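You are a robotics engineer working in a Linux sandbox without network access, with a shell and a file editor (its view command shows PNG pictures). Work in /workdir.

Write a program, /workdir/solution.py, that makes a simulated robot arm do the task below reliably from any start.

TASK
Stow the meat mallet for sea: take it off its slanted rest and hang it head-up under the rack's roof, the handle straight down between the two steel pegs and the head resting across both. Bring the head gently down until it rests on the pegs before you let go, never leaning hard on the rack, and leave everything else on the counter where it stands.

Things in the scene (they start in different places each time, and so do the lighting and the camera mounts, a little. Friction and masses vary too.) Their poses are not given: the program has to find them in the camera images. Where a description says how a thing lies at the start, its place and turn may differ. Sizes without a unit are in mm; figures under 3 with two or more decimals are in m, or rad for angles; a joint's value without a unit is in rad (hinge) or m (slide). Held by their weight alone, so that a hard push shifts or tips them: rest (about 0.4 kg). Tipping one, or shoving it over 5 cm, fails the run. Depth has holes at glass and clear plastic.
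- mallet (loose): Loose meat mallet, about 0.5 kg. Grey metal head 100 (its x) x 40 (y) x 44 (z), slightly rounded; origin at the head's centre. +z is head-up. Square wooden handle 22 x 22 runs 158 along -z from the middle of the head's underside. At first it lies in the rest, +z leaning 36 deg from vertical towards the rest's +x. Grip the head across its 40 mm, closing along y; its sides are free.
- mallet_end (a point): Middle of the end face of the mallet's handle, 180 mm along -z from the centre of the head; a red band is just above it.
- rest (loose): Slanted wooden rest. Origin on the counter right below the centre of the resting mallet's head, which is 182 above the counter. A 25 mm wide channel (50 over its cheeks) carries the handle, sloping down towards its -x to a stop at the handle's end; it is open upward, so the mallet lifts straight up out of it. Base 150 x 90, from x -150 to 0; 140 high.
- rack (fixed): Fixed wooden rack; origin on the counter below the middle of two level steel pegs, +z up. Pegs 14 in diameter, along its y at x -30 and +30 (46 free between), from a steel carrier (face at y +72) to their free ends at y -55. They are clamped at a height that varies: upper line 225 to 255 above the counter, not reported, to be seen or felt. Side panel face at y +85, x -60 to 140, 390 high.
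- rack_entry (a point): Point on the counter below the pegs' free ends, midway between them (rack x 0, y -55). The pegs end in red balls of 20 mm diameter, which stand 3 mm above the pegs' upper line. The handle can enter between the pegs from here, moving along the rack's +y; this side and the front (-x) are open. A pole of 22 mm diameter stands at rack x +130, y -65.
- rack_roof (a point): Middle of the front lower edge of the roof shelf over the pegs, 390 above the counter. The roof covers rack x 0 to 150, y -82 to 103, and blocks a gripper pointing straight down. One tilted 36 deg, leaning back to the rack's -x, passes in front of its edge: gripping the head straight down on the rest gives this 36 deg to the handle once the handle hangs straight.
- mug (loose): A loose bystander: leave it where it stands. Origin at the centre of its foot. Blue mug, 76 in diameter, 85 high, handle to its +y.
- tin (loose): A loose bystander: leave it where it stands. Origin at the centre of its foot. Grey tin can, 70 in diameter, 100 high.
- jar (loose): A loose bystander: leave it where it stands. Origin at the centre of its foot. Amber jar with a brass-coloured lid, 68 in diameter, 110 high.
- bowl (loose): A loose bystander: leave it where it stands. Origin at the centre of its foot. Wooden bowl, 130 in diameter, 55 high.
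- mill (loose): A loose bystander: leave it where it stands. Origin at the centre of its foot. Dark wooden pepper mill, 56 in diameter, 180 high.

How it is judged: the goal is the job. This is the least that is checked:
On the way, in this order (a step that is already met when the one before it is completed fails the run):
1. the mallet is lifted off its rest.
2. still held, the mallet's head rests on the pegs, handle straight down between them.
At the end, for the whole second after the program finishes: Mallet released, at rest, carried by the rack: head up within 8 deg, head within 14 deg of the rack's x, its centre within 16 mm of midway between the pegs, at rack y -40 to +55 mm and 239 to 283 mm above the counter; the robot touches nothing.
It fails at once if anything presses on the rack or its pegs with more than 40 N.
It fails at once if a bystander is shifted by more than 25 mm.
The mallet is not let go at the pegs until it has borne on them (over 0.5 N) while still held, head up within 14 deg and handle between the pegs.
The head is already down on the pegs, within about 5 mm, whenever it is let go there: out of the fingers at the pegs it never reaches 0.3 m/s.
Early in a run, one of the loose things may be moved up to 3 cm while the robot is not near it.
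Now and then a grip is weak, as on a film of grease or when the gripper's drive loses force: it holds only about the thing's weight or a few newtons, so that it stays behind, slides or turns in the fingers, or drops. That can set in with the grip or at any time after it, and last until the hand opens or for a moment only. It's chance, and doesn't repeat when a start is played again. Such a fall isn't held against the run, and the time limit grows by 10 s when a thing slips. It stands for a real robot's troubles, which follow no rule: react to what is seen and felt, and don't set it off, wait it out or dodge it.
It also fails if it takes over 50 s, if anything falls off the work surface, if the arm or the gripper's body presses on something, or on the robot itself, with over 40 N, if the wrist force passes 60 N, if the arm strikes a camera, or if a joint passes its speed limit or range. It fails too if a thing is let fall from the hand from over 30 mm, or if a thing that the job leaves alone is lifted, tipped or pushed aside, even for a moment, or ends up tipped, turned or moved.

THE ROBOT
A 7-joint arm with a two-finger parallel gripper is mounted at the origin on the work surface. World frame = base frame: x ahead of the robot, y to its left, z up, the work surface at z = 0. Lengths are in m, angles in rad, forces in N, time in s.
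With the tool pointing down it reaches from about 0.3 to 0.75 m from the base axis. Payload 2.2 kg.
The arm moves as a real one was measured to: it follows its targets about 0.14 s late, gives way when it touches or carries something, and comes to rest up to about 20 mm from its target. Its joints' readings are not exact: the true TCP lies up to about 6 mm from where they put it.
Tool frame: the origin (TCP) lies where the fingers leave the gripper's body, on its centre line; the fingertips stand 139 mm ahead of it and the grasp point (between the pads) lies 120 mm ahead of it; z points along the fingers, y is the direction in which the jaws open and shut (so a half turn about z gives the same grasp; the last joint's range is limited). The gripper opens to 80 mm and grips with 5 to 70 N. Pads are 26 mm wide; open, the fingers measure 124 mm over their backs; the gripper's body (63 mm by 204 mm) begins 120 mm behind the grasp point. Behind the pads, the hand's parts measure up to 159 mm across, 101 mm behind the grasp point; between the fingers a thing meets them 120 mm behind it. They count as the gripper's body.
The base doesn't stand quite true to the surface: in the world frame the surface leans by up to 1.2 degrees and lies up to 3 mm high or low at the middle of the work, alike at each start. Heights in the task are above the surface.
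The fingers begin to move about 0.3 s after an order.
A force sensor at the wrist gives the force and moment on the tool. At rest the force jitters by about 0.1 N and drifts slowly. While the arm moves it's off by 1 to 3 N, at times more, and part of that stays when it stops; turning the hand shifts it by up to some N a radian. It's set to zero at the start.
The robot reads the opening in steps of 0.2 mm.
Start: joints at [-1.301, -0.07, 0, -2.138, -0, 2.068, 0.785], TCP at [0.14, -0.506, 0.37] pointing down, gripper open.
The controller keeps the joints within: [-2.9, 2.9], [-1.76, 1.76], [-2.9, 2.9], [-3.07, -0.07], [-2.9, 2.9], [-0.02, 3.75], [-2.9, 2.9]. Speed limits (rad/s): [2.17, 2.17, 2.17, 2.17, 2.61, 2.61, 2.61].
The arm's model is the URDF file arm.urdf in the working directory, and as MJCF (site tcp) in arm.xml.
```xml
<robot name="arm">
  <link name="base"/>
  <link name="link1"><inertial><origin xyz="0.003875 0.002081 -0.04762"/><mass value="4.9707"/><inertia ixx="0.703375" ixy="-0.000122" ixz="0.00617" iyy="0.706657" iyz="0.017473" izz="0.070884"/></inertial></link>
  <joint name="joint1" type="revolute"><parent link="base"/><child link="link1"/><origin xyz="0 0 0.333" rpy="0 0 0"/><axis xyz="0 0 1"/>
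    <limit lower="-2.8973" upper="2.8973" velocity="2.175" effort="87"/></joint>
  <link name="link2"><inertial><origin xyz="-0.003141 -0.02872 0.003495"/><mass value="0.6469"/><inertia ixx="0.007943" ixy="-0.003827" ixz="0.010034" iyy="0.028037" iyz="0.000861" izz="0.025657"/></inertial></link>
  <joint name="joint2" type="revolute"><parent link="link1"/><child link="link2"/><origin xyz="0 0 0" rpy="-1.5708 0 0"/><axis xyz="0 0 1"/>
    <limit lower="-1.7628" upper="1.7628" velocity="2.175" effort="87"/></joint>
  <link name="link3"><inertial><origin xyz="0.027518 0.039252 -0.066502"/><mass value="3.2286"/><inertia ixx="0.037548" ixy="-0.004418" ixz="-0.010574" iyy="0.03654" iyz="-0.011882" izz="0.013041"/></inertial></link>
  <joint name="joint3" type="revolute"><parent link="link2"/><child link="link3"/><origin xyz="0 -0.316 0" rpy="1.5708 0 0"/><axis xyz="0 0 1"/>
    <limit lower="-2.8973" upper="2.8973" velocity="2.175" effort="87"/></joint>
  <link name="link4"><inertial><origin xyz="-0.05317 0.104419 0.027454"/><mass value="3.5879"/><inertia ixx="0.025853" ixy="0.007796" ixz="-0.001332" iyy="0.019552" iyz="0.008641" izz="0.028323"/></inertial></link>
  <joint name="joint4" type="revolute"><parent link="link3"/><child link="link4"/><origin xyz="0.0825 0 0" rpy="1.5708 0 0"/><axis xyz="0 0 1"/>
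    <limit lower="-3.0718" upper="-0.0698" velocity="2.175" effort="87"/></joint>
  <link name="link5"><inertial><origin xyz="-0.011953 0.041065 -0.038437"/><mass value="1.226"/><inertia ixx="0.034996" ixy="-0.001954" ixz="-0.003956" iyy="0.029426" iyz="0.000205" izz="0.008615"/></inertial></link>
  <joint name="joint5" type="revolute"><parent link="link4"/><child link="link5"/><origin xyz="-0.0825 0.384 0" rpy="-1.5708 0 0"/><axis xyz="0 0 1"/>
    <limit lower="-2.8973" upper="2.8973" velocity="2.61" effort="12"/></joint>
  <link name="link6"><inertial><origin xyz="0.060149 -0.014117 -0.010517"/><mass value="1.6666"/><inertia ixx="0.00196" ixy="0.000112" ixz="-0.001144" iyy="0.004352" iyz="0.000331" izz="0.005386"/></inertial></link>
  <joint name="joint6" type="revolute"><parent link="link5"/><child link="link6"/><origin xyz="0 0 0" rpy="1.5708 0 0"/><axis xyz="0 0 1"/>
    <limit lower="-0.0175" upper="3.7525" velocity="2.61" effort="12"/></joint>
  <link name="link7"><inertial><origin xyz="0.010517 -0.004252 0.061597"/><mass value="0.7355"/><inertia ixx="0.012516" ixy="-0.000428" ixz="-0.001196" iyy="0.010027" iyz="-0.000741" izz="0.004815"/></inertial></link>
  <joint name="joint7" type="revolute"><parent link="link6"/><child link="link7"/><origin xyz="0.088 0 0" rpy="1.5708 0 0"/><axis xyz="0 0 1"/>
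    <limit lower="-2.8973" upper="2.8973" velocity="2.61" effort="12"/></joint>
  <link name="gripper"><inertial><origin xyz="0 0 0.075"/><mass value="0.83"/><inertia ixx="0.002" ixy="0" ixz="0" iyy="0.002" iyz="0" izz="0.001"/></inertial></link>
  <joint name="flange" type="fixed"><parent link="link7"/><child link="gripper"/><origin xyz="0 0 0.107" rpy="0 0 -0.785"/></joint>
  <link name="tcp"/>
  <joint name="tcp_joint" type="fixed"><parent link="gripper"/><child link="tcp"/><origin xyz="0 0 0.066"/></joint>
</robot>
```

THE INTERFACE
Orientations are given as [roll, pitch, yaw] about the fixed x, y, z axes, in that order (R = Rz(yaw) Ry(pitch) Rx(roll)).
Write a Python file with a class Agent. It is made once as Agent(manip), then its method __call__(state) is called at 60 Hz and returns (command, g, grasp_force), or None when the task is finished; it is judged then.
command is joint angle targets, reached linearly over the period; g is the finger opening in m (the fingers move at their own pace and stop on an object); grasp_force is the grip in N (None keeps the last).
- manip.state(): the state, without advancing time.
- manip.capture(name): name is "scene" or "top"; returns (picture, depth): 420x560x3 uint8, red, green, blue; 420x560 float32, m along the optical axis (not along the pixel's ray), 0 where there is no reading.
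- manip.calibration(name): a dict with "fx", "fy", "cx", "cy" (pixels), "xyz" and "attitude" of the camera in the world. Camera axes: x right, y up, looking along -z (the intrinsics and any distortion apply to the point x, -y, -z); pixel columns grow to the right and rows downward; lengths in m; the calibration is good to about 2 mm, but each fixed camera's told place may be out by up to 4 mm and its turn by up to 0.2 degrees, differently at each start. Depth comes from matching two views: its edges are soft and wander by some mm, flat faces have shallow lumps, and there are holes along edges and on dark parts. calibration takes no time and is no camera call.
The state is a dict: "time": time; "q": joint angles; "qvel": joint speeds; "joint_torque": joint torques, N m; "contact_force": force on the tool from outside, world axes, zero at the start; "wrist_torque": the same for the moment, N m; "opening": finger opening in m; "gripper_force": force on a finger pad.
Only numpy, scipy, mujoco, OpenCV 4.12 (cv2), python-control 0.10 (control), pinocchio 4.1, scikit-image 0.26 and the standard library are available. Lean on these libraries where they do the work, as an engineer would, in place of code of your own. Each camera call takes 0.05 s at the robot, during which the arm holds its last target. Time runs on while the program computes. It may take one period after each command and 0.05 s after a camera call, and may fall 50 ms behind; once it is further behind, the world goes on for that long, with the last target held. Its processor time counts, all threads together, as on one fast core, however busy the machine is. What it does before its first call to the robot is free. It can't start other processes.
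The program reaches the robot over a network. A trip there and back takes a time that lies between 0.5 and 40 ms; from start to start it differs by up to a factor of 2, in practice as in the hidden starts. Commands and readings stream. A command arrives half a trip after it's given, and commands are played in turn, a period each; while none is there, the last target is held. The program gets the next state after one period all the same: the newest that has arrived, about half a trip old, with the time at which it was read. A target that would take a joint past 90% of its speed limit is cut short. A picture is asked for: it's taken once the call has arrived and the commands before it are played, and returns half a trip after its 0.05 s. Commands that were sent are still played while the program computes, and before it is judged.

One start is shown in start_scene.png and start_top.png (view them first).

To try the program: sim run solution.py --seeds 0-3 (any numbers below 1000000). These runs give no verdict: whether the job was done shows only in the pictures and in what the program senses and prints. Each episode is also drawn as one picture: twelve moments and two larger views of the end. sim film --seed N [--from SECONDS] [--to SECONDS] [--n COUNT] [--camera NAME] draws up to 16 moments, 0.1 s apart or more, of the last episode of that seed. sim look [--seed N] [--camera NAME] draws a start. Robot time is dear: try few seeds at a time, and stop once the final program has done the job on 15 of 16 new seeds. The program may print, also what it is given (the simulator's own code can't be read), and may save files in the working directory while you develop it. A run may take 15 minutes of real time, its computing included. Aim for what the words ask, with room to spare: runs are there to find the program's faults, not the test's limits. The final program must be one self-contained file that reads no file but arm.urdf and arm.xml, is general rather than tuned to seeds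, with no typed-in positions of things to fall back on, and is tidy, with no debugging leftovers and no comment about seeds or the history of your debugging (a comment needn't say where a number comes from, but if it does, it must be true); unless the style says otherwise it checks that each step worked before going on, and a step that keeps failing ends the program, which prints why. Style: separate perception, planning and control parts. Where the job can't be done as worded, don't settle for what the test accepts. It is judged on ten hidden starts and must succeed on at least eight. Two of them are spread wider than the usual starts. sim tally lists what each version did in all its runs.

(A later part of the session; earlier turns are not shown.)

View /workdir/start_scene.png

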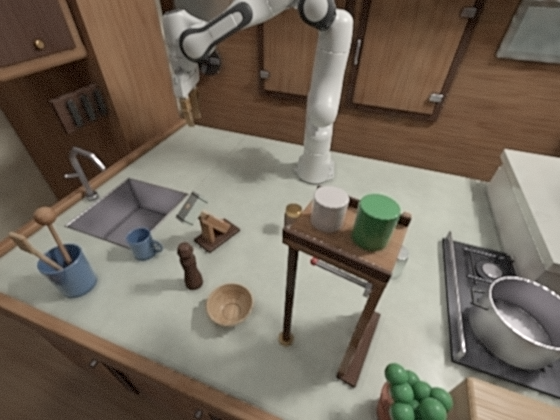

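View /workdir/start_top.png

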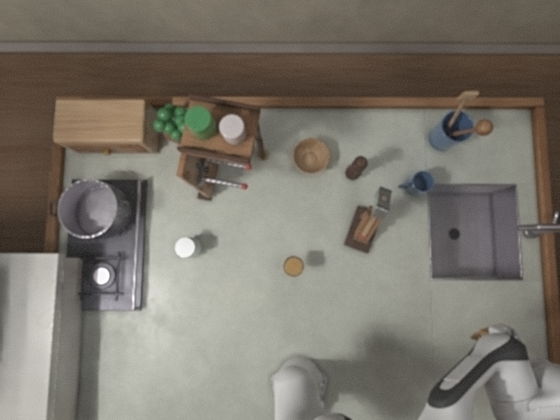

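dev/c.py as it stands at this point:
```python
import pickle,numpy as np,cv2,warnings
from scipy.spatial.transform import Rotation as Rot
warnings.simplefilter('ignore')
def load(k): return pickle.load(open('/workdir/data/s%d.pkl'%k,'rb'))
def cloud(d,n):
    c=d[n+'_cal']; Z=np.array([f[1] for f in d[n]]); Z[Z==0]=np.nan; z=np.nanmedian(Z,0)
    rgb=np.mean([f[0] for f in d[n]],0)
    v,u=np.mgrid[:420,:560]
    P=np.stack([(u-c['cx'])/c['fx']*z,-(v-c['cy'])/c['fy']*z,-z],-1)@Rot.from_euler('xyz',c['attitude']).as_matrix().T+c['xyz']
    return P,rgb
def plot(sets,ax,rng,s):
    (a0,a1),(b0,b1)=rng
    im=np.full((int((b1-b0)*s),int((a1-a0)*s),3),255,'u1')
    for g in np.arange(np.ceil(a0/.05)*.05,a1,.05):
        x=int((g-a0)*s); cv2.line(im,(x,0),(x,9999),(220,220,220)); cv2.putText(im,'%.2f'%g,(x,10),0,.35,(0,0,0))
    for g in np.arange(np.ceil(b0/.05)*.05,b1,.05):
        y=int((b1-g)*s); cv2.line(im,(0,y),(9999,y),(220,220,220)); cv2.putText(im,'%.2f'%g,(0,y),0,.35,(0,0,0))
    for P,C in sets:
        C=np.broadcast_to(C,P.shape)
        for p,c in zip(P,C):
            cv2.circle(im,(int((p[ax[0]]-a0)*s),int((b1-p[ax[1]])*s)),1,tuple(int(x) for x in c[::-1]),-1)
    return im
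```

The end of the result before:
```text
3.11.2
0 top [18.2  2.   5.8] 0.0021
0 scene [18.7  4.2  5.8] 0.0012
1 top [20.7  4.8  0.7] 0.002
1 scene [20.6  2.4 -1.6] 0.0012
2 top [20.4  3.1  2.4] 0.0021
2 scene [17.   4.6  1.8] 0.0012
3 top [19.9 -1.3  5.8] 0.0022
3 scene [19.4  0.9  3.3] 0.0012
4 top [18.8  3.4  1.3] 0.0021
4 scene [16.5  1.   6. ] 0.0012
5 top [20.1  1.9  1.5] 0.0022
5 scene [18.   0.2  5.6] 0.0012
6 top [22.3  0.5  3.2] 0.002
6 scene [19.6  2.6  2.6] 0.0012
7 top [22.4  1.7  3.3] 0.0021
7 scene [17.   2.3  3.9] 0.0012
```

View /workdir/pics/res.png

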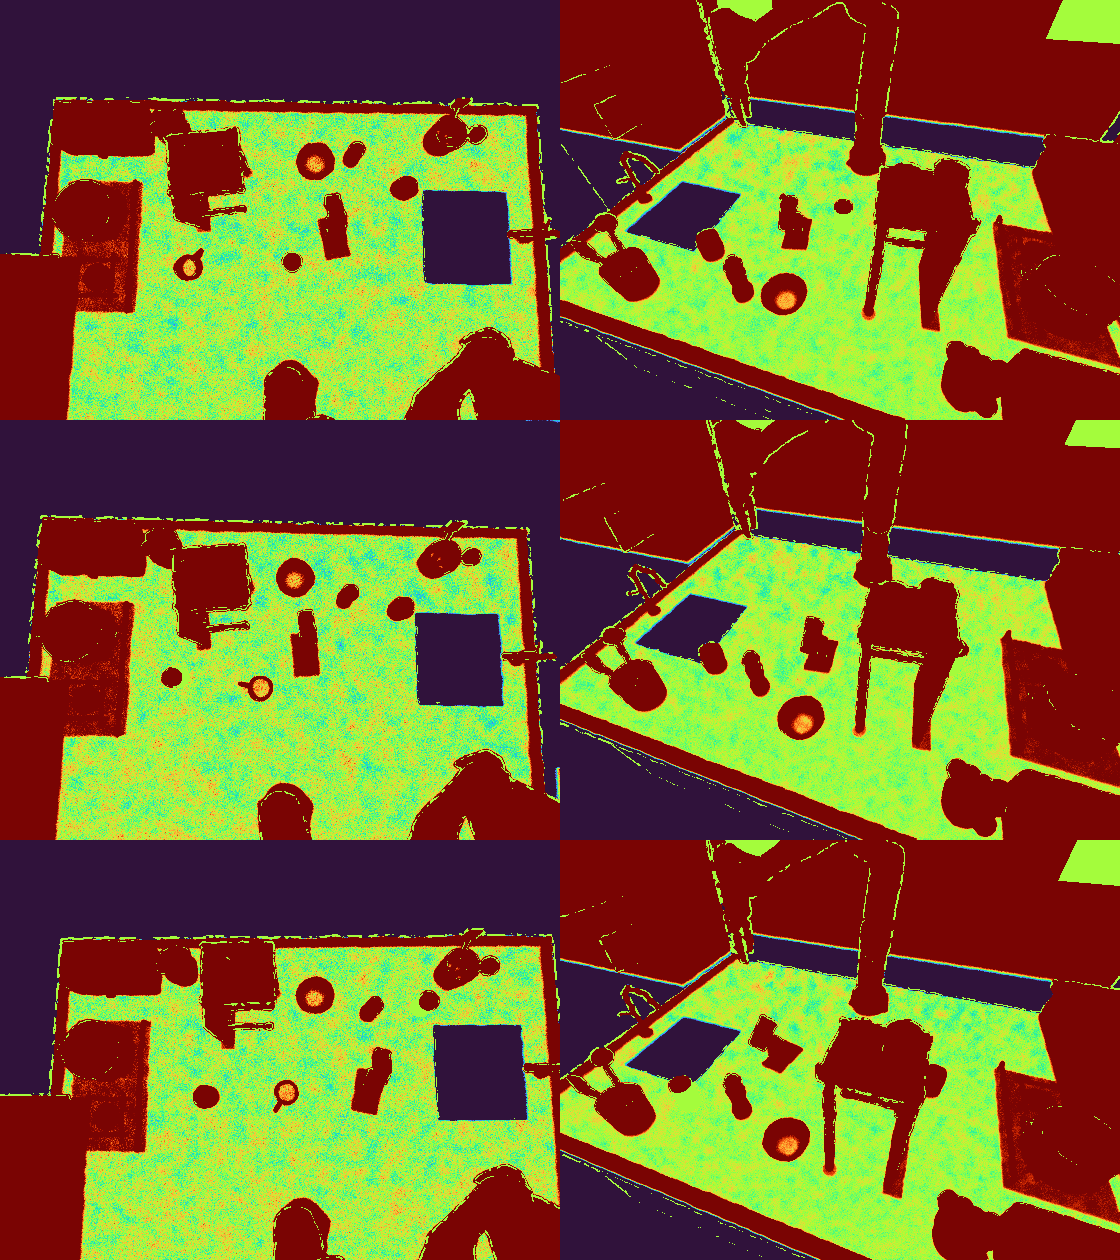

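```bash
cd /workdir; cat >> dev/c.py <<'E'
def level(P):
    m=(abs(P[...,2])<.025)&(P[...,0]>.2)&(P[...,0]<.75)&(abs(P[...,1])<.45)
    Q=P[m]; w=np.ones(len(Q),bool)
    for i in range(5):
        A=np.c_[Q[:,0],Q[:,1],np.ones(len(Q))]; c=np.linalg.lstsq(A[w],Q[w,2])[0]; r=Q[:,2]-A@c; w=abs(r)<2.5*r[w].std()
    n=np.array([-c[0],-c[1],1]); n/=np.linalg.norm(n)
    R=Rot.align_vectors([n],[[0,0,1]])[0].as_matrix()
    return (P-[0,0,c[2]])@R
E
cat > dev/v3.py <<'E'
import sys; sys.path.insert(0,'dev')
from c import *
import matplotlib; matplotlib.use('Agg'); import matplotlib.pyplot as plt
fig,ax=plt.subplots(3,3,figsize=(20,20))
for r,(k,box) in enumerate(((2,(.45,.85,.05,.4,.01,.55)),(5,(.35,.75,.05,.4,.01,.55)),(1,(.35,.62,-.13,.0,.005,.26)))):
    d=load(k)
    for n,col in (('top','r'),('scene','b')):
        P,rgb=cloud(d,n); P=level(P).reshape(-1,3)
        P=P[np.all((P>box[::2])&(P<box[1::2]),1)]
        for a,(i,j) in zip(ax[r],((0,1),(0,2),(1,2))):
            a.plot(P[:,i],P[:,j],col+'.',ms=2); a.set_aspect('equal'); a.grid(True)
plt.tight_layout(); plt.savefig('pics/pc.png',dpi=85)
E
python dev/v3.py
```

View /workdir/pics/pc.png

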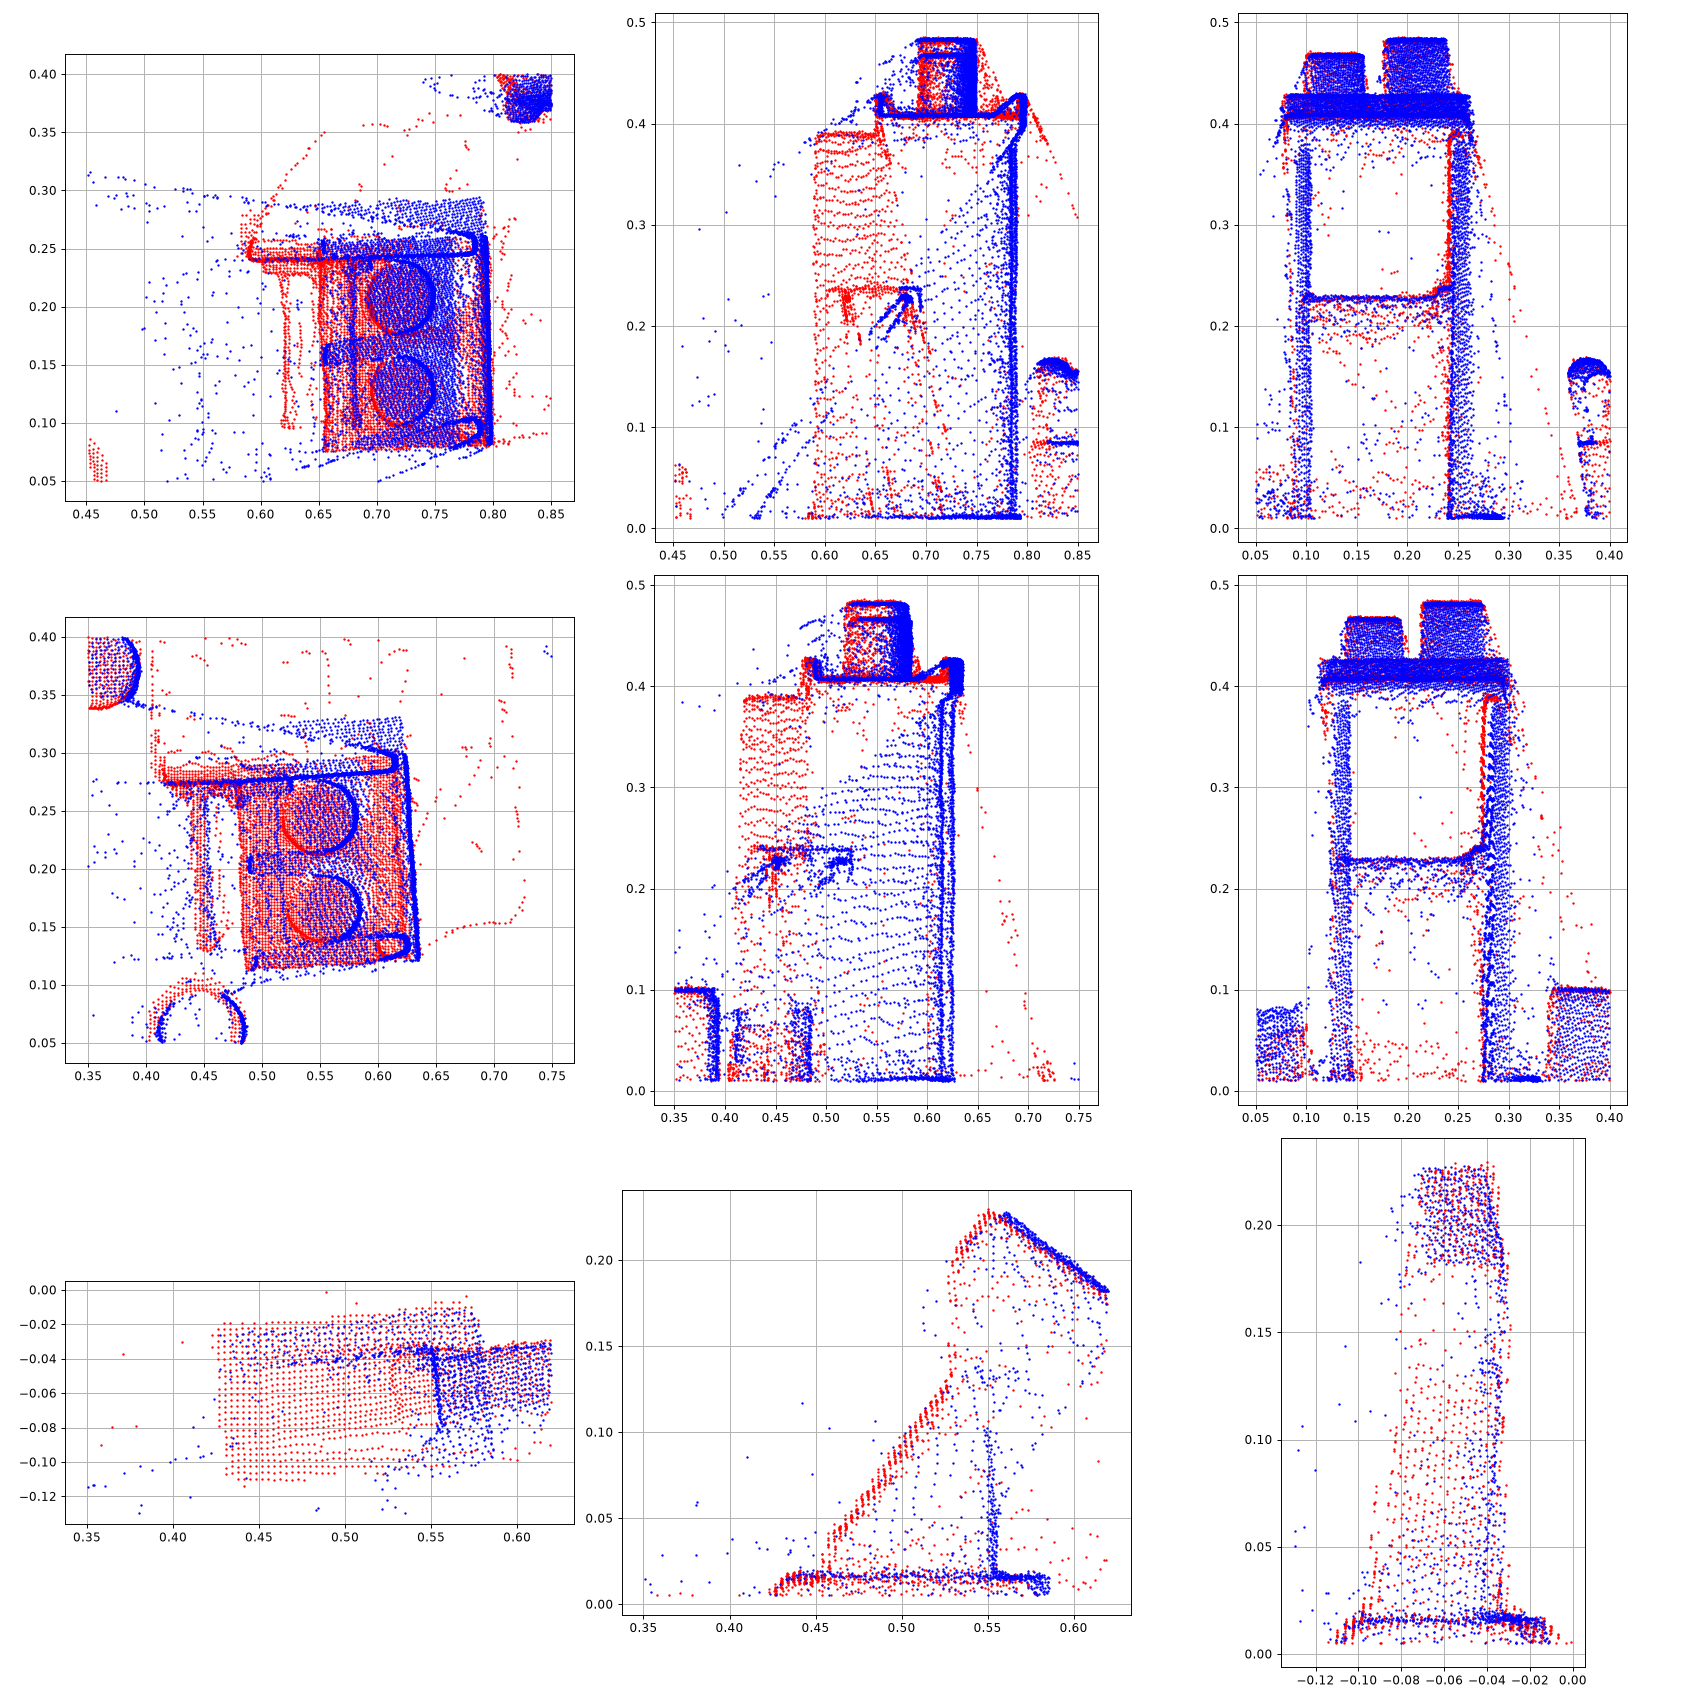

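```bash
cd /workdir; rm -f grab.py; cat > dev/p1_geometry.py <<'E'
"""Take the meat mallet off its rest and hang it on the rack's two pegs.

The parts, in order: geometry, kinematics, perception, planning, control, task.
Poses are 4x4 matrices in the counter frame, which is the base frame levelled onto
the counter. A hand pose has the tool's axes and its origin at the grasp point.
"""
from collections import deque
from dataclasses import dataclass
from itertools import product

import cv2
import mujoco
import numpy as np
from scipy import ndimage
from scipy.interpolate import CubicSpline
from scipy.optimize import least_squares
from scipy.spatial import cKDTree
from scipy.spatial.transform import Rotation

PERIOD = 1 / 60
X, Y, Z = np.eye(3)


class StepFailed(Exception):
    """A step did not do what it should have; the message says why."""


# ---------------------------------------------------------------------------
# Geometry
# ---------------------------------------------------------------------------

def pose(xyz=(0, 0, 0), rotvec=(0, 0, 0)):
    T = np.eye(4)
    T[:3, :3] = cv2.Rodrigues(np.array(rotvec, float))[0]
    T[:3, 3] = xyz
    return T


def inverse(T):
    return np.linalg.inv(T)


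def to_local(T, points):
    return (points - T[:3, 3]) @ T[:3, :3]


def to_parent(T, points):
    return points @ T[:3, :3].T + T[:3, 3]


def nudged(T, shift=(0, 0, 0), turn=(0, 0, 0)):
    """T shifted, and turned about its own origin, along the parent's axes."""
    moved = pose(rotvec=turn) @ T
    moved[:3, 3] = T[:3, 3] + shift
    return moved


def difference(A, B):
    """The shift and turn that nudge pose A onto pose B."""
    return B[:3, 3] - A[:3, 3], Rotation.from_matrix(B[:3, :3] @ A[:3, :3].T).as_rotvec()


def turn_between(a, b):
    """The shortest turn that takes direction a to direction b."""
    return Rotation.align_vectors([b], [a])[0].as_rotvec()


def length(v):
    return float(np.linalg.norm(v))


class Solid:
    """A union of rounded boxes, each given in mm as (x0, x1, y0, y1, z0, z1, radius)."""

    def __init__(self, *boxes):
        boxes = np.array(boxes, float) / 1000
        low, high = boxes[:, 0:6:2], boxes[:, 1:6:2]
        self.centre, self.half, self.radius = (low + high) / 2, (high - low) / 2, boxes[:, 6:]

    def distance(self, T, points):
        """Signed distance of each point from the solid standing at T."""
        local = to_local(T, points).T
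        d = np.abs(local - self.centre[:, :, None]) - (self.half - self.radius)[:, :, None]
        outside = np.sqrt((np.maximum(d, 0) ** 2).sum(1))
        return (outside + np.minimum(d.max(1), 0) - self.radius).min(0)

    def skin(self, spacing):
        """Points spread over the boxes' outer faces, and their normals."""
        points, normals = [], []
        for (centre, half), axis, side in product(zip(self.centre, self.half), range(3), (-1, 1)):
            ticks = [np.linspace(-h, h, max(round(2 * h / spacing), 2) + 1)[1:-1] for h in half]
            ticks[axis] = [side * half[axis]]
            face = centre + np.array(list(product(*ticks)))
            points.append(face)
            normals.append(np.tile(side * np.eye(3)[axis], (len(face), 1)))
        points, normals = np.vstack(points), np.vstack(normals)
        outer = self.distance(pose(), points + 0.001 * normals) > 0
        return points[outer], normals[outer]


HEAD_HALF = np.array([0.050, 0.020, 0.022])
HANDLE_REACH = 0.180
MALLET = Solid((-50, 50, -20, 20, -22, 22, 4), (-11, 11, -11, 11, -180, -18, 3))
MALLET_SKIN = MALLET.skin(0.008)
MALLET_ON_REST = pose(0.182 * Z, np.radians(36) * Y)
REST_BASE = Solid((-150, 0, -45, 45, -10, 16, 3))

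ROOF_SIZE = np.array([0.150, 0.185])
ROOF_MIDDLE = np.array([0.075, 0.0105, 0])
ROOF_HEIGHT = 0.390
PEG_HEIGHTS = (0.225, 0.255)
RACK_FRAME = ((0, 150, -82, 103, 390, 408, 2),     # roof
              (0, 8, -82, 103, 400, 428, 2),       # its front rail
              (142, 150, -82, 103, 400, 428, 2),   # its back rail
              (-60, 140, 85, 103, 0, 390, 2),      # side panel
              (119, 141, -76, -54, -20, 405, 11))  # pole


def peg_boxes(peg_height):
    top = 1000 * peg_height
    rods = [(x - 7, x + 7, -55, 85, top - 14, top, 7) for x in (-30, 30)]
    balls = [(x - 10, x + 10, -65, -45, top - 17, top + 3, 10) for x in (-30, 30)]
    return rods + balls


def hand_solid(opening):
    """The gripper's outline in the hand frame."""
    gap = 500 * opening
    finger = ((13, 14, -25, 19), (14, 22, -95, -20), (16, 40, -122, -92))
    boxes = [(-half, half, *sorted((side * gap, side * (gap + thick))), z0, z1, 2)
             for half, thick, z0, z1 in finger for side in (-1, 1)]
    return Solid(*boxes, (-32, 32, -102, 102, -190, -120, 8))


# ---------------------------------------------------------------------------
# Kinematics
# ---------------------------------------------------------------------------

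class Arm:
    """The arm's model: hand pose from joints, joints from hand pose, and outline."""

    LIMIT_MARGIN = 0.07
    LINK_RADIUS = 0.065

    def __init__(self):
        self.model = mujoco.MjModel.from_xml_path("arm.xml")
        self.data = mujoco.MjData(self.model)
        self.tcp = self.data.site("tcp")
        self.gripper = self.model.body("gripper").id
        self.low = self.model.jnt_range[:, 0] + self.LIMIT_MARGIN
        self.high = self.model.jnt_range[:, 1] - self.LIMIT_MARGIN
        self.base = pose()

    def _hand_in_base(self, q):
        self.data.qpos[:] = q
        mujoco.mj_kinematics(self.model, self.data)
        T = np.eye(4)
        T[:3, :3] = self.tcp.xmat.reshape(3, 3)
        T[:3, 3] = self.tcp.xpos + 0.120 * T[:3, 2]
        return T

    def hand(self, q):
        return self.base @ self._hand_in_base(q)

    def solve(self, hand, q):
        """Joints near q that reach a hand pose, eased away from their limits; or None."""
        goal = inverse(self.base) @ hand
        J = np.zeros((6, 7))
        for step in range(40):
            now = self._hand_in_base(q)
            error = np.concatenate(difference(now, goal))
            if step and length(error) < 1e-4:
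                return q
            mujoco.mj_comPos(self.model, self.data)
            mujoco.mj_jac(self.model, self.data, J[:3], J[3:], now[:3, 3].copy(), self.gripper)
            J_inv = J.T @ np.linalg.inv(J @ J.T + 1e-4 * np.eye(6))
            dq = J_inv @ error
            if step == 0:
                ease = 0.3 / (q - self.low + 0.1) ** 2 - 0.3 / (self.high - q + 0.1) ** 2
                ease[2] -= 2 * q[2]
                dq += min(length(dq), 0.1) * (np.eye(7) - J_inv @ J) @ np.clip(ease, -1, 1)
            q = np.clip(q + dq * min(1, 0.3 / (length(dq) + 1e-9)), self.low, self.high)
        return None

    def distance(self, q, points):
        """Distance of each point from the arm's links, taken as a chain of capsules."""
        flange = to_parent(self._hand_in_base(q), -0.245 * Z)
        chain = to_parent(self.base, np.vstack([self.data.xpos[[0, 1, 3, 4, 5, 7]], flange]))
        span = np.diff(chain, axis=0)[:, :, None]
        offset = points.T - chain[:-1, :, None]
        along = (offset * span).sum(1, keepdims=True) / (span ** 2).sum(1, keepdims=True)
        squares = ((offset - np.clip(along, 0, 1) * span) ** 2).sum(1)
        return np.sqrt(squares.min(0)) - self.LINK_RADIUS


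E
cat > dev/p2_perception.py <<'E'
# ---------------------------------------------------------------------------
# Perception
# ---------------------------------------------------------------------------

def thinned(points, count):
    """At most `count` of the points, evenly picked."""
    return points[np.linspace(0, len(points) - 1, min(count, len(points))).astype(int)]


def one_per_cell(points, cell):
    keys = np.floor(points / cell).astype(np.int64) @ [1 << 40, 1 << 20, 1]
    return points[np.unique(keys, return_index=True)[1]]


def between(points, low, high):
    return points[(points[:, 2] > low) & (points[:, 2] < high)]


def clusters(points, cell, least):
    """Groups of at least `least` points that are connected when seen from above."""
    if not len(points):
        return []
    index = ((points[:, :2] - points[:, :2].min(0)) / cell).astype(int)
    grid = np.zeros(index.max(0) + 1, bool)
    grid[tuple(index.T)] = True
    labels = ndimage.label(grid, np.ones((3, 3)))[0][tuple(index.T)]
    return [points[labels == k] for k in np.flatnonzero(np.bincount(labels) >= least)]


def robust_fit(residuals, count, noises, effort=15):
    """`count` parameters, starting from zero, fitted at ever finer noise levels."""
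    p = np.zeros(count)
    for noise in noises:
        p = least_squares(residuals, p, loss="cauchy", f_scale=noise, x_scale=0.02,
                          ftol=1e-4, gtol=None, max_nfev=effort).x
    return p


class View:
    """One camera's depth picture, averaged over a few frames, and its points."""

    def __init__(self, depths, calibration, camera):
        self.camera = camera
        self.focal = np.array([calibration["fx"], -calibration["fy"]])
        self.centre = np.array([calibration["cx"], calibration["cy"]])
        stack = np.array(depths)
        self.depth = stack.sum(0) / np.maximum((stack > 0).sum(0), 1).astype(np.float32)
        # Pixels on a depth edge float between two surfaces and are left out.
        cross = cv2.getStructuringElement(cv2.MORPH_CROSS, (3, 3))
        nearest = cv2.erode(np.where(self.depth > 0, self.depth, np.float32(99)), cross)
        rows, cols = np.nonzero((self.depth > 0) & (self.depth < 1.8)
                                & (self.depth - nearest < 0.012 * self.depth))
        rays = np.c_[(np.c_[cols, rows] - self.centre) / self.focal, -np.ones(len(rows))]
        self.points = to_parent(camera, rays * self.depth[rows, cols, None])

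    def relocate(self, T):
        self.camera, self.points = T @ self.camera, to_parent(T, self.points)

    def depth_beyond(self, points, normals):
        """How far the picture's surface lies behind each point; NaN where it can't tell."""
        local = to_local(self.camera, points)
        cols, rows = np.rint(local[:, :2] / -local[:, 2:] * self.focal + self.centre).T
        seen = ndimage.map_coordinates(self.depth, [rows, cols], order=0)
        sight = self.camera[:3, 3] - points
        facing = (sight * normals).sum(1) > 0.35 * np.linalg.norm(sight, axis=1)
        return np.where(facing & (seen > 0), seen + local[:, 2], np.nan)


def fit_counter(points):
    """The counter's upward normal and a point on it, from points in the base frame."""
    reach = np.hypot(points[:, 0], points[:, 1])
    points = thinned(between(points[(reach < 0.8) & (points[:, 0] > 0.15)], -0.03, 0.03), 6000)
    design = np.c_[points[:, :2], np.ones(len(points))]
    p = robust_fit(lambda p: design @ p - points[:, 2], 3, (0.006, 0.002))
    normal = np.array([-p[0], -p[1], 1])
    return normal / length(normal), p[2] * Z


def fit_rack(rack, points, peg_height):
    """A rough rack pose, refined on the points around it."""
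    solid = Solid(*RACK_FRAME, *peg_boxes(peg_height))
    points = between(points, 0.03, 0.43)
    points = points[np.linalg.norm(points[:, :2] - rack[:2, 3], axis=1) < 0.22]
    points = thinned(points[solid.distance(rack, points) < 0.02], 2000)

    def moved(p):
        return nudged(rack, (p[0], p[1], 0), 8 * p[2] * Z)
    return moved(robust_fit(lambda p: solid.distance(moved(p), points), 3, (0.005, 0.002)))


def find_rack(points):
    """The rack's rough pose: a roof-sized slab, turned so that panel and pole match."""
    frame = Solid(*RACK_FRAME)
    uprights = thinned(between(points, 0.12, ROOF_HEIGHT - 0.02), 6000)
    guesses = []
    for slab in clusters(between(points, ROOF_HEIGHT + 0.01, ROOF_HEIGHT + 0.04), 0.008, 300):
        middle, size, angle = cv2.minAreaRect(slab[:, :2].astype(np.float32))
        if np.abs(np.sort(size) - ROOF_SIZE).max() < 0.04:
            guesses += [pose((*middle, 0), np.radians(angle + quarter) * Z) @ pose(-ROOF_MIDDLE)
                        for quarter in (0, 90, 180, 270)]
    if not guesses:
        raise StepFailed("the rack is not to be seen")
    return max(guesses, key=lambda T: (frame.distance(T, uprights) < 0.012).sum())


def fit_peg_height(rack, points):
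    local = between(to_local(rack, points), PEG_HEIGHTS[0] - 0.015, PEG_HEIGHTS[1] + 0.01)
    local = local[(np.abs(np.abs(local[:, 0]) - 0.03) < 0.012) & (np.abs(local[:, 1]) < 0.04)]
    if len(local) < 15:
        raise StepFailed("the pegs are not to be seen")
    return float(np.clip(np.percentile(local[:, 2], 85), *PEG_HEIGHTS))


def fit_mallet(guess, points, reach, stiffness=(0, 0, 0), effort=15):
    """The mallet pose that best explains the points within `reach` of a guess.

    `stiffness` holds back turns about the mallet's own axes.
    """
    points = thinned(points[MALLET.distance(guess, points) < reach], 40 * effort)
    if len(points) < 30:
        return guess
    spring = np.r_[0.02, 0.02, 0.02, stiffness]

    def moved(p):
        return guess @ pose(p[:3], 12 * p[3:])
    return moved(robust_fit(lambda p: np.r_[MALLET.distance(moved(p), points), spring * p],
                            6, (reach / 3, 0.002), effort))


def fit_resting_mallet(rest, points, effort=15):
    """The pose of the mallet in its rest, fitted together with the rest's base."""
    def distance(T, points):
        return np.minimum(MALLET.distance(T @ MALLET_ON_REST, points), REST_BASE.distance(T, points))

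    def moved(p):
        return nudged(rest, (p[0], p[1], 0), 12 * p[2] * Z)
    points = thinned(points[distance(rest, points) < 0.04], 80 * effort)
    if len(points) >= 30:
        rest = moved(robust_fit(lambda p: distance(moved(p), points), 3, (0.008, 0.002), effort))
    return rest @ MALLET_ON_REST


class Sight:
    """What both cameras show at one moment."""

    def __init__(self, views):
        self.views = views
        points = between(np.vstack([view.points for view in views]), 0.009, 0.65)
        self.points = points[(np.hypot(points[:, 0], points[:, 1]) < 1.0) & (points[:, 0] > -0.1)]

    def around(self, T, radius):
        return self.points[np.linalg.norm(self.points - T[:3, 3], axis=1) < radius]

    def support(self, mallet):
        """From 0 to 1: how well the depth pictures bear out a mallet at this pose."""
        points, normals = to_parent(mallet, MALLET_SKIN[0]), MALLET_SKIN[1] @ mallet[:3, :3].T
        beyond = np.array([view.depth_beyond(points, normals) for view in self.views])
        found, missing = np.abs(beyond) < 0.008, beyond >= 0.008
        head = MALLET_SKIN[0][:, 2] > -0.023
        on_head = found[:, head].sum() / ((found | missing)[:, head].sum() + 8)
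        on_handle = (found[:, ~head].sum() + 4) / ((found | missing)[:, ~head].sum() + 5)
        return on_head * np.sqrt(on_handle)

    def resting_mallet(self):
        """The best match for a mallet lying in its rest, or None."""
        matches = []
        for top in clusters(between(self.points, 0.19, 0.27), 0.008, 40):
            if np.ptp(top[:, :2], axis=0).max() > 0.14:
                continue
            middle = pose((*top[:, :2].mean(0), 0))
            guesses = [nudged(middle, turn=yaw * Z) for yaw in np.radians(range(0, 360, 15))]
            rest = max(guesses, key=lambda T: self.support(T @ MALLET_ON_REST))
            matches.append(fit_resting_mallet(rest, self.around(rest, 0.27)))
        return max(matches, key=self.support, default=None)


class Eyes:
    """The two cameras, registered to the counter and to each other."""

    def __init__(self, manip):
        self.manip = manip
        self.calibrations = {name: manip.calibration(name) for name in ("top", "scene")}
        self.cameras = {}

    def _view(self, name, camera, frames):
        depths = [self.manip.capture(name)[1] for _ in range(frames)]
        return View(depths, self.calibrations[name], camera)

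    def look(self):
        return Sight([self._view(name, camera, 2) for name, camera in self.cameras.items()])

    def survey(self):
        """The first look: returns the sight, the base's and rack's poses and the peg height."""
        views = [self._view(name, pose(c["xyz"], Rotation.from_euler("xyz", c["attitude"]).as_rotvec()), 3)
                 for name, c in self.calibrations.items()]
        base = self._level(views)
        points = Sight(views).points
        rack = find_rack(points)
        peg_height = fit_peg_height(rack, points)
        racks = [fit_rack(rack, view.points, peg_height) for view in views]
        roofs = np.array([to_parent(T, ROOF_MIDDLE) for T in racks])
        for view, roof in zip(views, roofs):
            view.relocate(pose(roofs.mean(0) - roof))
        self.cameras = {name: view.camera for name, view in zip(self.calibrations, views)}
        sight = Sight(views)
        rack = fit_rack(racks[0], sight.points, peg_height)
        self.dbg = racks, roofs
        return sight, base, rack, fit_peg_height(rack, sight.points)

    @staticmethod
    def _level(views):
        """Bring the counter of each view to z = 0; returns the base's pose in that frame."""
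        planes = [fit_counter(view.points) for view in views]
        up = np.mean([normal for normal, _ in planes], axis=0)
        levelling = pose(rotvec=turn_between(up, Z))
        heights = []
        for view, (normal, point) in zip(views, planes):
            aim = nudged(view.camera, turn=turn_between(normal, up)) @ inverse(view.camera)
            heights.append(to_parent(levelling @ aim, point)[2])
            view.relocate(pose(-heights[-1] * Z) @ levelling @ aim)
        return pose(-np.mean(heights) * Z) @ levelling


E
cat > dev/t1.py <<'E'
import sys,time; sys.path.insert(0,'dev')
from c import load
exec(open('dev/p1_geometry.py').read()+open('dev/p2_perception.py').read())
np.set_printoptions(precision=1,suppress=True,linewidth=200)
class M:
    def __init__(s,d): s.d=d; s.i=0
    def calibration(s,n): return s.d[n+'_cal']
    def capture(s,n): s.i+=1; return s.d[n][s.i%3]
yaw=lambda T: round(np.degrees(np.arctan2(-T[0,1],T[1,1])),1)
import matplotlib; matplotlib.use('Agg'); import matplotlib.pyplot as plt
fig,ax=plt.subplots(8,4,figsize=(20,24))
for k in range(8):
    e=Eyes(M(load(k))); t=time.process_time()
    s,base,rack,h=e.survey(); t1=time.process_time()
    m=s.resting_mallet(); t2=time.process_time()
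    f=fit_mallet(m,s.around(m,.22),.012)
    ms=[fit_resting_mallet(m@inverse(MALLET_ON_REST),Sight([v]).around(m,.3)) for v in s.views]
    print(k,'%.2f %.2f'%(t1-t,t2-t1),'rack',rack[:2,3]*1e3,yaw(rack),[yaw(r) for r in e.dbg[0]],(e.dbg[1][0]-e.dbg[1][1])*1e3,'h %.1f'%(h*1e3),'| mallet',m[:2,3]*1e3,yaw(m),'sup %.2f'%s.support(m),difference(m,f)[0]*1e3,np.degrees(difference(m,f)[1]),difference(*ms)[0]*1e3,np.degrees(difference(*ms)[1][2]).round(1))
    for v,c in zip(s.views,'rb'):
        P=to_local(rack,v.points); P=P[(abs(P[:,0])<.07)&(P[:,1]>-.08)&(P[:,1]<.06)&(abs(P[:,2]-h)<.03)]
        ax[k,0].plot(P[:,0],P[:,2]-h,c+'.',ms=2); ax[k,1].plot(P[:,1],P[:,0],c+'.',ms=2)
        P=to_local(m,v.points); P=P[(abs(P[:,0])<.07)&(abs(P[:,1])<.04)&(P[:,2]>-.19)&(P[:,2]<.05)]
        ax[k,2].plot(P[:,2],P[:,0],c+'.',ms=2); P=P[P[:,2]>-.03]; ax[k,3].plot(P[:,0],P[:,1],c+'.',ms=2)
    for x in(-.03,.03): ax[k,0].add_patch(plt.Circle((x,-.007),.007,fill=False)); ax[k,1].add_patch(plt.Circle((-.055,x),.01,fill=False))
    ax[k,2].add_patch(plt.Rectangle((-.022,-.05),.044,.1,fill=False));ax[k,2].add_patch(plt.Rectangle((-.18,-.011),.158,.022,fill=False));ax[k,3].add_patch(plt.Rectangle((-.05,-.02),.1,.04,fill=False))
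for a in ax.flat:a.set_aspect('equal')
plt.tight_layout(); plt.savefig('pics/pc.png',dpi=75)
E
OPENBLAS_NUM_THREADS=1 python dev/t1.py
```

View /workdir/pics/pc.png

```text
0 0.28 0.11 rack [583.4 215.6] 7.1 [np.float64(6.3), np.float64(7.3)] [-1.   0.6  0. ] h 225.0 | mallet [ 562.  -128.6] 12.7 sup 0.87 [-0.1  0.3 -0.3] [ 1.4  0.6 -0.8] [ 1.5 -2.3  0. ] -0.8
1 0.26 0.12 rack [598.6 191.8] 5.8 [np.float64(5.8), np.float64(5.8)] [-4.3 -1.3  0. ] h 240.1 | mallet [580.3 -54.6] 5.2 sup 0.86 [ 0.8 -0.2 -0.6] [1.5 0.3 1.2] [-0.6 -3.   0. ] -0.7
2 0.21 0.12 rack [648.1 156. ] 1.3 [np.float64(0.9), np.float64(1.4)] [1.7 0.8 0. ] h 229.1 | mallet [ 502.3 -237.9] -11.5 sup 0.88 [ 0.9 -0.1 -0.6] [ 2.5  0.  -0.4] [0.5 2.5 0. ] -7.6
3 0.24 0.14 rack [624.9 151.2] -2.4 [np.float64(-2.2), np.float64(-2.4)] [-0.3 -1.   0. ] h 239.0 | mallet [ 537.3 -296.1] 11.0 sup 0.78 [ 0.3  0.1 -0.9] [ 3.2  0.8 -1.3] [0.3 3.1 0. ] -6.3
4 0.23 0.11 rack [634.7 159.7] 9.2 [np.float64(8.6), np.float64(9.2)] [-1.1 -6.8  0. ] h 238.2 | mallet [ 583.1 -278.5] -18.2 sup 0.75 [ 0.  -1.5  0.1] [ 3.7 -0.9  2. ] [ 4.4 -3.   0. ] -5.3
5 0.27 0.14 rack [478.1 190.4] 3.7 [np.float64(3.0), np.float64(3.8)] [-4.7 -2.   0. ] h 229.3 | mallet [536.9 -98.2] -9.8 sup 0.83 [ 0.1  0.  -0.3] [ 1.2 -0.2 -0.5] [1.6 2.6 0. ] -6.6
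6 0.24 0.12 rack [479.4 299.9] -9.9 [np.float64(-10.1), np.float64(-9.9)] [-1.6  3.8  0. ] h 248.5 | mallet [ 519.7 -274.7] 4.3 sup 0.79 [ 0.1  0.  -0.2] [ 3.7  0.4 -0.2] [1.9 2.1 0. ] -7.2
7 0.23 0.15 rack [632.4 229. ] -4.6 [np.float64(-4.7), np.float64(-4.5)] [-5.6 -2.5  0. ] h 232.3 | mallet [ 475.2 -209.7] -40.1 sup 0.90 [ 0.1  0.4 -0.9] [ 2.5 -2.5 -1.3] [1.2 2.4 0. ] -7.1
```

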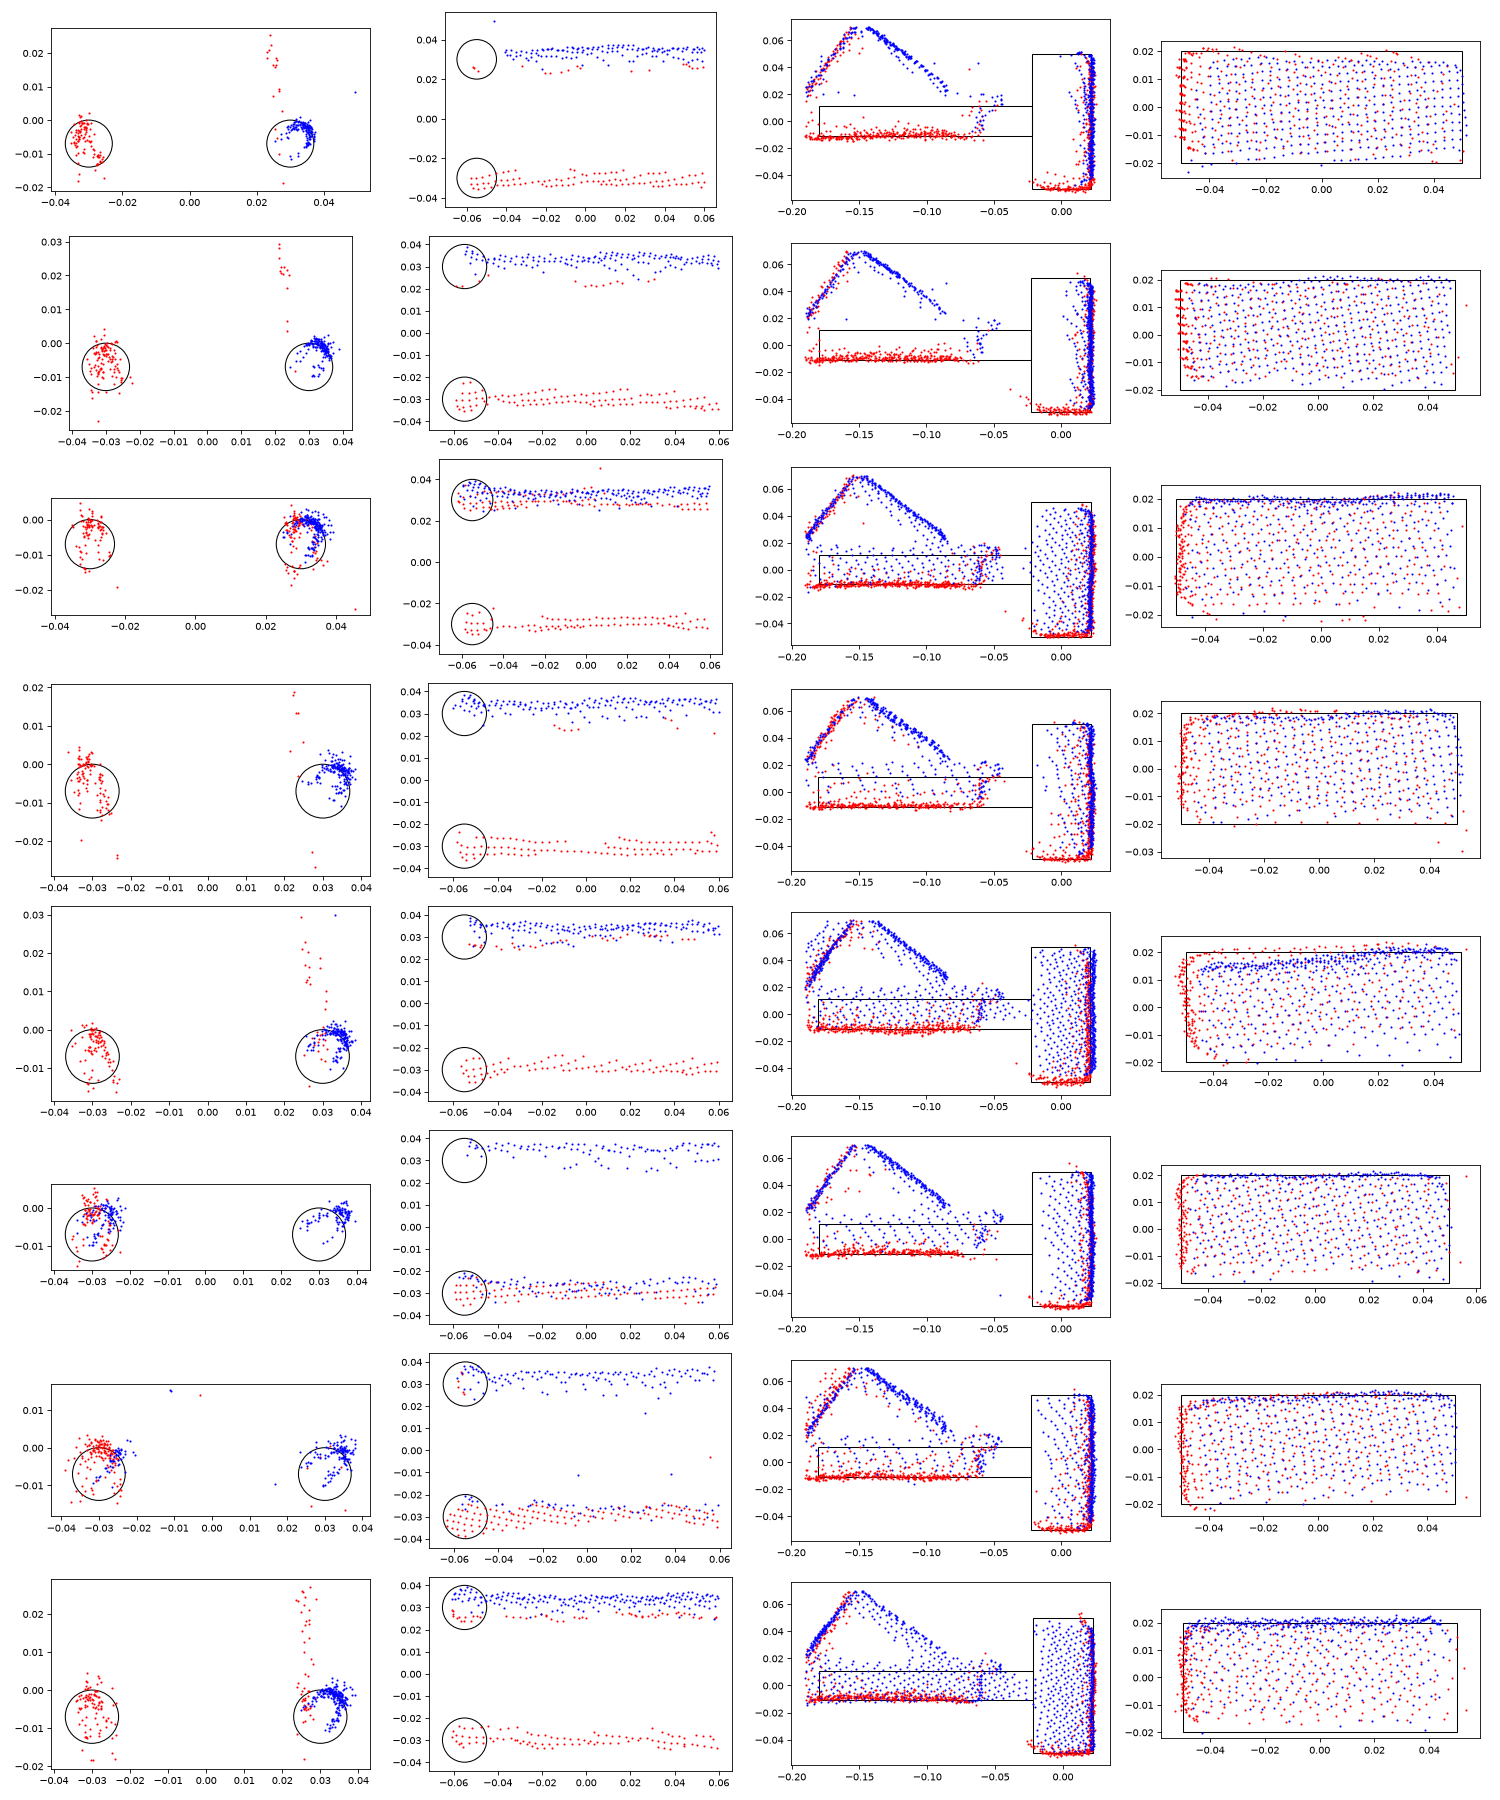

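```bash
cd /workdir; python - <<'E'
import re
s=open('dev/p1_geometry.py').read()
s=s.replace('''REST_BASE = Solid((-150, 0, -45, 45, -10, 16, 3))
''','''REST_STAND = Solid((-150, 0, -45, 45, -10, 16, 3), (-46, -30, -22, 22, 10, 110, 2))
REST_CHANNEL = Solid((-9, 21, -25, 25, -190, -58, 3))   # in the resting mallet's frame
''')
open('dev/p1_geometry.py','w').write(s)
s=open('dev/p2_perception.py').read()
s=s.replace('''        return np.minimum(MALLET.distance(T @ MALLET_ON_REST, points), REST_BASE.distance(T, points))
''','''        mallet = T @ MALLET_ON_REST
        return np.min([MALLET.distance(mallet, points), REST_CHANNEL.distance(mallet, points),
                       REST_STAND.distance(T, points)], axis=0)
''')
open('dev/p2_perception.py','w').write(s)
s=open('dev/t1.py').read()
s=s[:s.index("    for v,c in zip")].replace("plt.subplots(8,4,figsize=(20,24))","plt.subplots(2,3,figsize=(20,14))")+'''    for v,c in zip(s.views,'rb'):
        Q=Sight([v]).around(m,.25); P=to_local(m@inverse(MALLET_ON_REST),Q); ok=(abs(P[:,1])<.06)&(P[:,0]<.07); P=P[ok]
        for a,(i,j) in zip(ax[0],((0,1),(0,2),(1,2))): a.plot(P[:,i],P[:,j],c+'.',ms=1)
        P=to_local(m,Q[ok][P[:,2]>.025]); ax[1,0].plot(P[:,0],P[:,2],c+'.',ms=1); ax[1,1].plot(P[:,1],P[:,2],c+'.',ms=1)
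        P=P[(P[:,2]<-.09)&(P[:,2]>-.16)]; ax[1,2].plot(P[:,1],-P[:,0],c+'.',ms=1)
for a in ax.flat:a.set_aspect('equal');a.grid()
plt.tight_layout(); plt.savefig('pics/pc.png',dpi=75)
'''
open('dev/t1.py','w').write(s)
E
OPENBLAS_NUM_THREADS=1 python dev/t1.py | cut -d'|' -f2
```

View /workdir/pics/pc.png

```text
 mallet [ 562.3 -129.1] 12.7 sup 0.89 [-0.3  0.9 -0.3] [ 1.5  0.6 -0.5] [ 2.7 -2.7  0. ] -1.2
 mallet [580.4 -54.8] 5.8 sup 0.85 [ 0.5  0.3 -0.6] [1.1 0.4 0.4] [-0.1 -0.1  0. ] 0.6
 mallet [ 501.9 -237.8] -10.5 sup 0.89 [ 1.5 -0.3 -0.8] [ 1.6  0.5 -0.3] [0.  0.1 0. ] 0.1
 mallet [ 537.6 -296.4] 12.2 sup 0.80 [ 0.2  0.2 -1. ] [ 0.9  0.5 -1.1] [1.6 0.4 0. ] -0.9
 mallet [ 583.6 -280.8] -11.9 sup 0.82 [-0.6  0.2  0.3] [ 1.5  0.1 -1.7] [ 3.6 -5.   0. ] 1.1
 mallet [537.3 -98.4] -9.0 sup 0.83 [-0.3  0.2 -0.4] [ 0.3  0.1 -0.8] [1.9 0.1 0. ] 0.9
 mallet [ 520.  -275.3] 7.5 sup 0.84 [-0.1  0.1 -0.1] [ 1.1  0.4 -1.1] [2.1 0.  0. ] -0.4
 mallet [ 474.9 -209.5] -38.4 sup 0.88 [ 0.4 -0.3 -1. ] [ 0.3 -0.5 -1. ] [-0.5  1.7  0. ] 0.9
```

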